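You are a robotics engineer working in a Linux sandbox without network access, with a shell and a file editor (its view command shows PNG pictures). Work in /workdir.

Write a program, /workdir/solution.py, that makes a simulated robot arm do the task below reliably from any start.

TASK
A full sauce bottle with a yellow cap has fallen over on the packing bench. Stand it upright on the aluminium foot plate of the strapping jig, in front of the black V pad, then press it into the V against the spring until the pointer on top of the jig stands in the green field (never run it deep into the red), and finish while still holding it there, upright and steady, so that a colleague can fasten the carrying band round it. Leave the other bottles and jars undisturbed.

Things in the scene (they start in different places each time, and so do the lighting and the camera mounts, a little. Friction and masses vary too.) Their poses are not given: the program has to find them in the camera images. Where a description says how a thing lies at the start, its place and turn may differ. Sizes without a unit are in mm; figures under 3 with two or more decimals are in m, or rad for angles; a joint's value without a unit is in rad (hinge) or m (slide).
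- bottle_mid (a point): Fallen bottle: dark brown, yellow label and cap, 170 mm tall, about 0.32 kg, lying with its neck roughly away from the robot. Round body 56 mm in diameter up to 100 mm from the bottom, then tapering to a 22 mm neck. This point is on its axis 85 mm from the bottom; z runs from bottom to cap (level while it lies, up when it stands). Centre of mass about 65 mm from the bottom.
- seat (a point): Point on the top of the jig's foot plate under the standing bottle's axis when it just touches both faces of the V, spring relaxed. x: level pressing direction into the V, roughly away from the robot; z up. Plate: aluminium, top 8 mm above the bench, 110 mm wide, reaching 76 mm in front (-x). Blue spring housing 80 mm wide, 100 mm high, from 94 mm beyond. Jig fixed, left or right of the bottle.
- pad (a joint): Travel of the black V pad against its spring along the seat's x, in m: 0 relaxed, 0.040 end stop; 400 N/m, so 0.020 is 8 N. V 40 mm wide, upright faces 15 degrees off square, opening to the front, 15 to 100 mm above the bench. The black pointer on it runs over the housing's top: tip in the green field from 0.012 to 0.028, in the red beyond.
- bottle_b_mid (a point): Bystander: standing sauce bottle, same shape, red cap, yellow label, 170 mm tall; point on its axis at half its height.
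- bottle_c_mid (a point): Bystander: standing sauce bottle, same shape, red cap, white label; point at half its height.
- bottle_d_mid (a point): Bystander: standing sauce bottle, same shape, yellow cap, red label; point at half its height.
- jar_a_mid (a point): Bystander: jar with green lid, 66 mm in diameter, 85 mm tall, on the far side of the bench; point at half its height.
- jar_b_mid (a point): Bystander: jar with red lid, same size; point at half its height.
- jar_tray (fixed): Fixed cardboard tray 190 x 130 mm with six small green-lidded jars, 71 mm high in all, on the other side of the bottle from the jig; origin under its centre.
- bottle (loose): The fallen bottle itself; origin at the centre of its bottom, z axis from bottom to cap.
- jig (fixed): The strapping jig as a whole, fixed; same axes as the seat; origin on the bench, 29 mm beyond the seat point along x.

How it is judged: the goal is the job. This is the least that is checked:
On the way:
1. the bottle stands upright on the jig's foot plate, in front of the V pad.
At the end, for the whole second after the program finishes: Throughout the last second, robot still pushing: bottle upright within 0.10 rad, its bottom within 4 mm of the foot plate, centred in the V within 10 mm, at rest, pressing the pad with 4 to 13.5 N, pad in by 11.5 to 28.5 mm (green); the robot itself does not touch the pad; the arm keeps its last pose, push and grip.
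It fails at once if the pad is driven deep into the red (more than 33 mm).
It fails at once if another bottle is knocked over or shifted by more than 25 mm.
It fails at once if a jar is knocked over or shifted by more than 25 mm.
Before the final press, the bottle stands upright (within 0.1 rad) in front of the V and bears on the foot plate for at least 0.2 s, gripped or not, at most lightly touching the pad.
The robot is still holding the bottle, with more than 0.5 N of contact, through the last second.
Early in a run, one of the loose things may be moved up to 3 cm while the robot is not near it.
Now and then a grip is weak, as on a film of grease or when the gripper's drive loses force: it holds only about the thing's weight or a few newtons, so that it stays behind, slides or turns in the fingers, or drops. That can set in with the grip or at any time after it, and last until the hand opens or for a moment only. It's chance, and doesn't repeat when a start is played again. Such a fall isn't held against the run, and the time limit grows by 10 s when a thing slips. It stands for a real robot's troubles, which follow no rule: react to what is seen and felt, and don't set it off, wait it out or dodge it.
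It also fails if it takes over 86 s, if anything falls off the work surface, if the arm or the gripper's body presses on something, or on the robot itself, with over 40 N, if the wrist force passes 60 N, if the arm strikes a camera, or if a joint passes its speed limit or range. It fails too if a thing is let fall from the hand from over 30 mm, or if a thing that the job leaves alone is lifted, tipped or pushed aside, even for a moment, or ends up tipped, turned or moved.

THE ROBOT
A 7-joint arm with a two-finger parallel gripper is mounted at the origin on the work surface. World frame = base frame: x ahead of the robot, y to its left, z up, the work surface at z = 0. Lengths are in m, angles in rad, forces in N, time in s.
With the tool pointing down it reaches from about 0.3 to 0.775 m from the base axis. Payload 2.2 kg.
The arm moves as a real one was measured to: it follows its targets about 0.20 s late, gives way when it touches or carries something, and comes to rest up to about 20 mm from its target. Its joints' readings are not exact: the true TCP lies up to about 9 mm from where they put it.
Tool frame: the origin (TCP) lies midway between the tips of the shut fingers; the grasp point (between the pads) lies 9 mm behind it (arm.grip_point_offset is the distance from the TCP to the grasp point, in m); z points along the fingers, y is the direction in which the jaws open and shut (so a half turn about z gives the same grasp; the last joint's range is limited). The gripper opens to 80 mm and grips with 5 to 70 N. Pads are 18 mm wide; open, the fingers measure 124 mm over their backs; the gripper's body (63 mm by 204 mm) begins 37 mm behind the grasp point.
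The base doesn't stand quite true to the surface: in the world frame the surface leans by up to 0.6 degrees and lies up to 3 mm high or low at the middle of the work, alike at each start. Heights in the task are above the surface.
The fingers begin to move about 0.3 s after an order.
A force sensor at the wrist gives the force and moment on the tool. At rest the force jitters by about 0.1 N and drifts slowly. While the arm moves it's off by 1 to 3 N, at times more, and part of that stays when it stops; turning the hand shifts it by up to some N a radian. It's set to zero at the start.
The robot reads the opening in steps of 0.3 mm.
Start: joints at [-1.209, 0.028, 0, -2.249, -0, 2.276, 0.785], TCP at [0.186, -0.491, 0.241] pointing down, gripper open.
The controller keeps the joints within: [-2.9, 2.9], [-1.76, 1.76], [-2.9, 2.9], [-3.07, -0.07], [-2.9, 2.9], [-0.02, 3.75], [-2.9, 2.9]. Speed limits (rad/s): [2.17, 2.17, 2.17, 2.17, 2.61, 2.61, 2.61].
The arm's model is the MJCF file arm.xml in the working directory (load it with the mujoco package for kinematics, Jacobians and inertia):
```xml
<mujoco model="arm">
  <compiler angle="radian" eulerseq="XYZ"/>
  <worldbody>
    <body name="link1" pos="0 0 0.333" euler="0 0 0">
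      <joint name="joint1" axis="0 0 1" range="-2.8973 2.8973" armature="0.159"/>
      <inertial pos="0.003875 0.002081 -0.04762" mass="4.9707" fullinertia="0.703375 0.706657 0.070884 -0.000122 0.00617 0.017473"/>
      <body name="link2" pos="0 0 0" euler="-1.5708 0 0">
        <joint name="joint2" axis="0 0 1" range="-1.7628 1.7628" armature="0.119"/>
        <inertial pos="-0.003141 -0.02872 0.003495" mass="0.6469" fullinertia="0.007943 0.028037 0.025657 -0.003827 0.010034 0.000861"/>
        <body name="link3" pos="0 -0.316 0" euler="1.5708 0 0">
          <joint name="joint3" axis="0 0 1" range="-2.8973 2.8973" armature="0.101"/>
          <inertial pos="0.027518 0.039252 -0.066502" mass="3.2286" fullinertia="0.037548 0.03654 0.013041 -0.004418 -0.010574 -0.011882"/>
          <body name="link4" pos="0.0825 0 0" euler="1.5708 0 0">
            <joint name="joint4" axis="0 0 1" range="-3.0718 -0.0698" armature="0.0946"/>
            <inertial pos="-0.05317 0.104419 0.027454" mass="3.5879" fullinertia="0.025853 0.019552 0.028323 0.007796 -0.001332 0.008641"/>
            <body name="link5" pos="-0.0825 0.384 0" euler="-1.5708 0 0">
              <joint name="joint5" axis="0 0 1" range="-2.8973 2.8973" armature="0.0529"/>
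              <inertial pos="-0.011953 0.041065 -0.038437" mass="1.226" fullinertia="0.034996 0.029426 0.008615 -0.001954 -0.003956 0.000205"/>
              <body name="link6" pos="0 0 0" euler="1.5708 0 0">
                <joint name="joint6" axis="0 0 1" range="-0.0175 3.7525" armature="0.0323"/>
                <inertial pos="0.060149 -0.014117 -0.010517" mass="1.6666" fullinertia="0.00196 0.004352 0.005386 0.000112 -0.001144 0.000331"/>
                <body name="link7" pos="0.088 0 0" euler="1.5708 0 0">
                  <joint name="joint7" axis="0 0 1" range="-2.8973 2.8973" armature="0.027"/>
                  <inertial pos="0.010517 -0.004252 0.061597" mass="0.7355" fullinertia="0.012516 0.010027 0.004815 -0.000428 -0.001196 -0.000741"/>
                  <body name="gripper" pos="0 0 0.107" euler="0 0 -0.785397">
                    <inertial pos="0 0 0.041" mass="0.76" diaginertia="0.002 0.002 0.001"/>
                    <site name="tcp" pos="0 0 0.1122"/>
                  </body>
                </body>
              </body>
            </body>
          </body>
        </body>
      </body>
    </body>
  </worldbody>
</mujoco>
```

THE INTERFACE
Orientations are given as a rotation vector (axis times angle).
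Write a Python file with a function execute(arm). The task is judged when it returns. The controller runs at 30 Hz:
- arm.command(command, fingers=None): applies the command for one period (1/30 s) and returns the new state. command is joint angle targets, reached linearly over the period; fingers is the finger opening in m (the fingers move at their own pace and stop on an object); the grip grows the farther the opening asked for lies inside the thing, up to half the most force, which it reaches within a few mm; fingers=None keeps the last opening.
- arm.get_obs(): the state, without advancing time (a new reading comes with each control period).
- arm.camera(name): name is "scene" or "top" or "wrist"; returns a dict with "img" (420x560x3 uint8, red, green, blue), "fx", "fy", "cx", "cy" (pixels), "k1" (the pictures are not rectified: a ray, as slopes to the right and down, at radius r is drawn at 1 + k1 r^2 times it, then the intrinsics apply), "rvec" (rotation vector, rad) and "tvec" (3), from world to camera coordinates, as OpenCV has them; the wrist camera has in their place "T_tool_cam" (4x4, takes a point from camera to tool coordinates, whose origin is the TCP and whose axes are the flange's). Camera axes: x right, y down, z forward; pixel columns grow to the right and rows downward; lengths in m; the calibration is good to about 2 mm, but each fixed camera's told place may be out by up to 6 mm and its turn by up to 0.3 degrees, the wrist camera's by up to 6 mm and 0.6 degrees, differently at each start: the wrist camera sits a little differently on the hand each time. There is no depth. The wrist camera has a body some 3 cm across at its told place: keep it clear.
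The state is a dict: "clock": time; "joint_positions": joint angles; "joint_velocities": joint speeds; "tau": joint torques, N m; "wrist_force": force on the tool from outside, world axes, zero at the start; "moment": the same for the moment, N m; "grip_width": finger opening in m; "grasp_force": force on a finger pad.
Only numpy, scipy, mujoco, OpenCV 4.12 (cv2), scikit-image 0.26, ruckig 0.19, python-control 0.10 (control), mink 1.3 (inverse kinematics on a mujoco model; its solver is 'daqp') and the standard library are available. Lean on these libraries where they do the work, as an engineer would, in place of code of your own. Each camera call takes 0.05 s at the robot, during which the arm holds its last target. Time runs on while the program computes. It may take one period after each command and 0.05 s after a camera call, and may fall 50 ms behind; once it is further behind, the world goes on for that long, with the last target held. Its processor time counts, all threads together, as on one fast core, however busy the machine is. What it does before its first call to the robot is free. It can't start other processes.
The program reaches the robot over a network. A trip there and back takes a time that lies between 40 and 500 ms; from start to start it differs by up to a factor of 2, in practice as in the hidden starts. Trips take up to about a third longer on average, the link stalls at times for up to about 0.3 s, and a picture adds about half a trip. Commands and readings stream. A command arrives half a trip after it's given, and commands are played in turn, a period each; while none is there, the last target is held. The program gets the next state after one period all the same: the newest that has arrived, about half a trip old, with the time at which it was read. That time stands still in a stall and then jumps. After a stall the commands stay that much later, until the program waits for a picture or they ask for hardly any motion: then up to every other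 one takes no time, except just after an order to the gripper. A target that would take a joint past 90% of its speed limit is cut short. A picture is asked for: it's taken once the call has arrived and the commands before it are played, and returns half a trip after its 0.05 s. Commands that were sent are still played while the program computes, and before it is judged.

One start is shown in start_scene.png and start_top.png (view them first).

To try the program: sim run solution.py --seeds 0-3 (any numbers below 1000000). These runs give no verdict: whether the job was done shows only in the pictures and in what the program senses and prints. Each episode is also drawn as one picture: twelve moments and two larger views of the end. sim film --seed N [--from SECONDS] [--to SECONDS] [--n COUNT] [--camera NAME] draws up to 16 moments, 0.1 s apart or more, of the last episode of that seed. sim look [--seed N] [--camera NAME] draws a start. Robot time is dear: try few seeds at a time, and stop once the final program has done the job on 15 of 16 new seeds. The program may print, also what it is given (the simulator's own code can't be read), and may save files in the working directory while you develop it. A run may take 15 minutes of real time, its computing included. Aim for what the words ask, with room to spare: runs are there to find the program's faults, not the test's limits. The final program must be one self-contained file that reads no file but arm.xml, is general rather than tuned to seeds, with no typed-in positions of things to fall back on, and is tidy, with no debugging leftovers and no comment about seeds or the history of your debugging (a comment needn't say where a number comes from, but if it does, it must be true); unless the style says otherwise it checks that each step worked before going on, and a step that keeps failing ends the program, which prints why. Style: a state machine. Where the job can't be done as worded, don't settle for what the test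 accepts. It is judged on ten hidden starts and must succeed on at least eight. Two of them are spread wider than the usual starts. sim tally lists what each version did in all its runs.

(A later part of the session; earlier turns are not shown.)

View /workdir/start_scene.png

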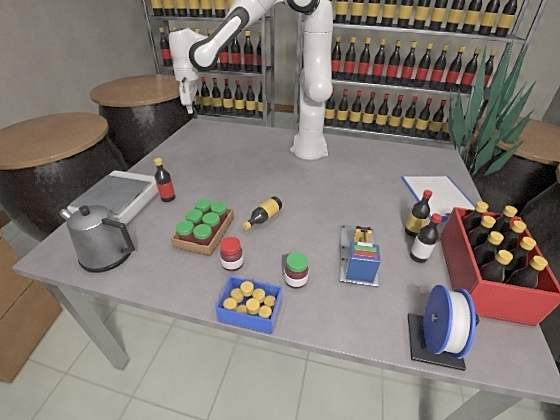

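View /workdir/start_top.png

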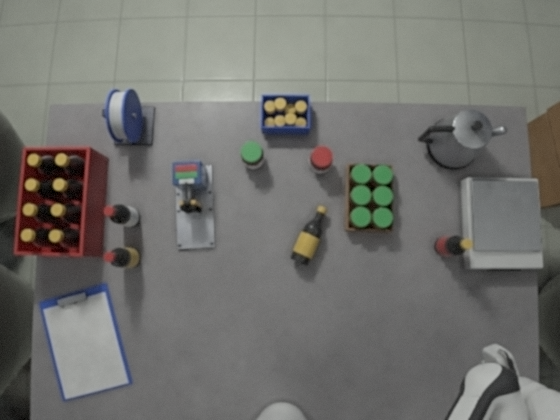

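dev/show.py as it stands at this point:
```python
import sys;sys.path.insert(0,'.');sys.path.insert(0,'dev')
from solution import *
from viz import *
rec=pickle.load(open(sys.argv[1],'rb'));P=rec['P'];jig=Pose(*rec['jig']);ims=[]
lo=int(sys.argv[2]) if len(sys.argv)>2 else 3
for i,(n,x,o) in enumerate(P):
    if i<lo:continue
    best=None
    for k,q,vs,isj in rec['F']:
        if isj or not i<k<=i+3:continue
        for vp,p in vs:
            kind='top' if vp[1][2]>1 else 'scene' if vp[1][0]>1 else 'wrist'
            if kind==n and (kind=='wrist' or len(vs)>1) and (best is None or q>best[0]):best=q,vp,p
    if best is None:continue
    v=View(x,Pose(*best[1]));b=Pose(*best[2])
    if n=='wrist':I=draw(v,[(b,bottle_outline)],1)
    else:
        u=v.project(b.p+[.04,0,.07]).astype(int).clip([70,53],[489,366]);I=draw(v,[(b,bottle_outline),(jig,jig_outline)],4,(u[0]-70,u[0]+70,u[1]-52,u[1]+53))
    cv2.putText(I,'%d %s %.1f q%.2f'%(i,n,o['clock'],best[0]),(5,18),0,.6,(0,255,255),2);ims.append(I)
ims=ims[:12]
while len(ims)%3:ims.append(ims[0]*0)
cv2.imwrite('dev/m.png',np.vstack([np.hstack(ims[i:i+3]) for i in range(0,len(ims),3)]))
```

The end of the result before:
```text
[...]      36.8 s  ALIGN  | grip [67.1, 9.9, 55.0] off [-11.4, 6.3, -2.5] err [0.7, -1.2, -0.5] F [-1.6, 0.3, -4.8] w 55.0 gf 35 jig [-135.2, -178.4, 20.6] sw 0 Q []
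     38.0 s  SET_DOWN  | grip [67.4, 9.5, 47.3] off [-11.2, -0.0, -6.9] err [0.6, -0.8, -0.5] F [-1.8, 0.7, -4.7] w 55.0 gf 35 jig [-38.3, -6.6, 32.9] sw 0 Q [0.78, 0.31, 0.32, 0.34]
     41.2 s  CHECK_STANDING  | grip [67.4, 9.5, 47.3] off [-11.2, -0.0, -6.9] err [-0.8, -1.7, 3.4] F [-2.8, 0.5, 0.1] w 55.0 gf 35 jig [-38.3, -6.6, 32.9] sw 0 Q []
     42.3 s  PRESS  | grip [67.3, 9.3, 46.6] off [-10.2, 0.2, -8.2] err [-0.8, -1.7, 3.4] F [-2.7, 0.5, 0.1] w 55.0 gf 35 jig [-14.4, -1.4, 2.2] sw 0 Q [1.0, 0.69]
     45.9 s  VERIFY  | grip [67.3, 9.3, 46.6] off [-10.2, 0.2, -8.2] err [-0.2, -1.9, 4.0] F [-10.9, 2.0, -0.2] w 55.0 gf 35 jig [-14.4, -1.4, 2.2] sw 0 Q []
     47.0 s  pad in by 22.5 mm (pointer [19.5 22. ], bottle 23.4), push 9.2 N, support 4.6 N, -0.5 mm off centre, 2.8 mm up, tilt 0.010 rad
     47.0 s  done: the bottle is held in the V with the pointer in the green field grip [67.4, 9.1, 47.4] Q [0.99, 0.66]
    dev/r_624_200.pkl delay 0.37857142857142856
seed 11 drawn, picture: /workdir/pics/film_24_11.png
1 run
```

```bash
cd /workdir; sim film --seed 30 --from 14.5 --to 24 --n 12 --camera scene; python dev/show.py dev/r_562_200.pkl 7;python -c "
import pickle,cv2,numpy as np
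r=pickle.load(open('dev/r_562_200.pkl','rb'));P=r['P'];print([(p[0],round(p[2]['clock'],1)) for p in P])
print([(round(l[1]['clock'],2),round(l[1]['grip_width']*1e3,1),round(l[1]['wrist_force'][2],1)) for l in r['L'] if 13.8<l[1]['clock']<16.5][::2])
I=[cv2.resize(p[1]['img'][110:320,100:380,::-1],None,fx=2,fy=2) if p[0]=='top' else p[1]['img'][...,::-1] for p in P[14:17]]
cv2.imwrite('dev/m2.png',np.hstack(I))"
```

View /workdir/dev/m.png

View /workdir/dev/m2.png

```text
picture: /workdir/pics/part_0_30.png
[('top', 0.2), ('scene', 0.6), ('wrist', 0.9), ('scene', 4.0), ('top', 4.3), ('wrist', 4.8), ('wrist', 10.7), ('top', 11.0), ('wrist', 17.1), ('top', 17.5), ('scene', 17.8), ('wrist', 18.5), ('top', 18.9), ('scene', 19.2), ('wrist', 25.7), ('top', 26.0), ('top', 32.4), ('top', 34.9)]
[(13.82, 55.5, np.float64(-4.0)), (13.89, 55.5, np.float64(-3.4)), (13.95, 55.5, np.float64(-3.8)), (14.03, 55.5, np.float64(-4.2)), (14.09, 55.5, np.float64(-4.7)), (14.15, 55.5, np.float64(-3.8)), (14.2, 55.5, np.float64(-1.9)), (14.28, 55.5, np.float64(-4.3)), (14.35, 55.5, np.float64(-4.2)), (14.41, 55.5, np.float64(-4.2)), (14.48, 55.5, np.float64(-3.6)), (14.55, 55.5, np.float64(-3.3)), (14.62, 55.5, np.float64(-2.6)), (14.67, 55.5, np.float64(-2.5)), (14.76, 57.0, np.float64(-2.8)), (14.82, 57.8, np.float64(-1.9)), (14.88, 58.0, np.float64(1.6)), (14.95, 56.2, np.float64(3.4)), (15.03, 51.6, np.float64(4.7)), (15.09, 51.3, np.float64(4.7)), (15.16, 51.3, np.float64(3.5)), (15.22, 51.3, np.float64(3.2)), (15.28, 51.3, np.float64(3.2)), (15.36, 51.3, np.float64(2.9)), (15.43, 51.3, np.float64(2.8)), (15.47, 51.3, np.float64(2.7)), (15.55, 51.3, np.float64(2.8)), (15.62, 51.3, np.float64(2.9)), (15.68, 51.3, np.float64(3.1)), (15.75, 51.3, np.float64(4.4)), (15.8, 51.3, np.float64(6.0)), (15.89, 51.3, np.float64(7.7)), (15.94, 51.3, np.float64(7.4)), (16.01, 51.3, np.float64(7.4)), (16.09, 51.3, np.float64(7.6)), (16.15, 51.3, np.float64(7.6)), (16.23, 51.3, np.float64(7.6)),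 (16.28, 51.3, np.float64(7.5)), (16.35, 51.3, np.float64(7.6)), (16.42, 51.3, np.float64(8.4)), (16.48, 51.3, np.float64(9.4))]
```

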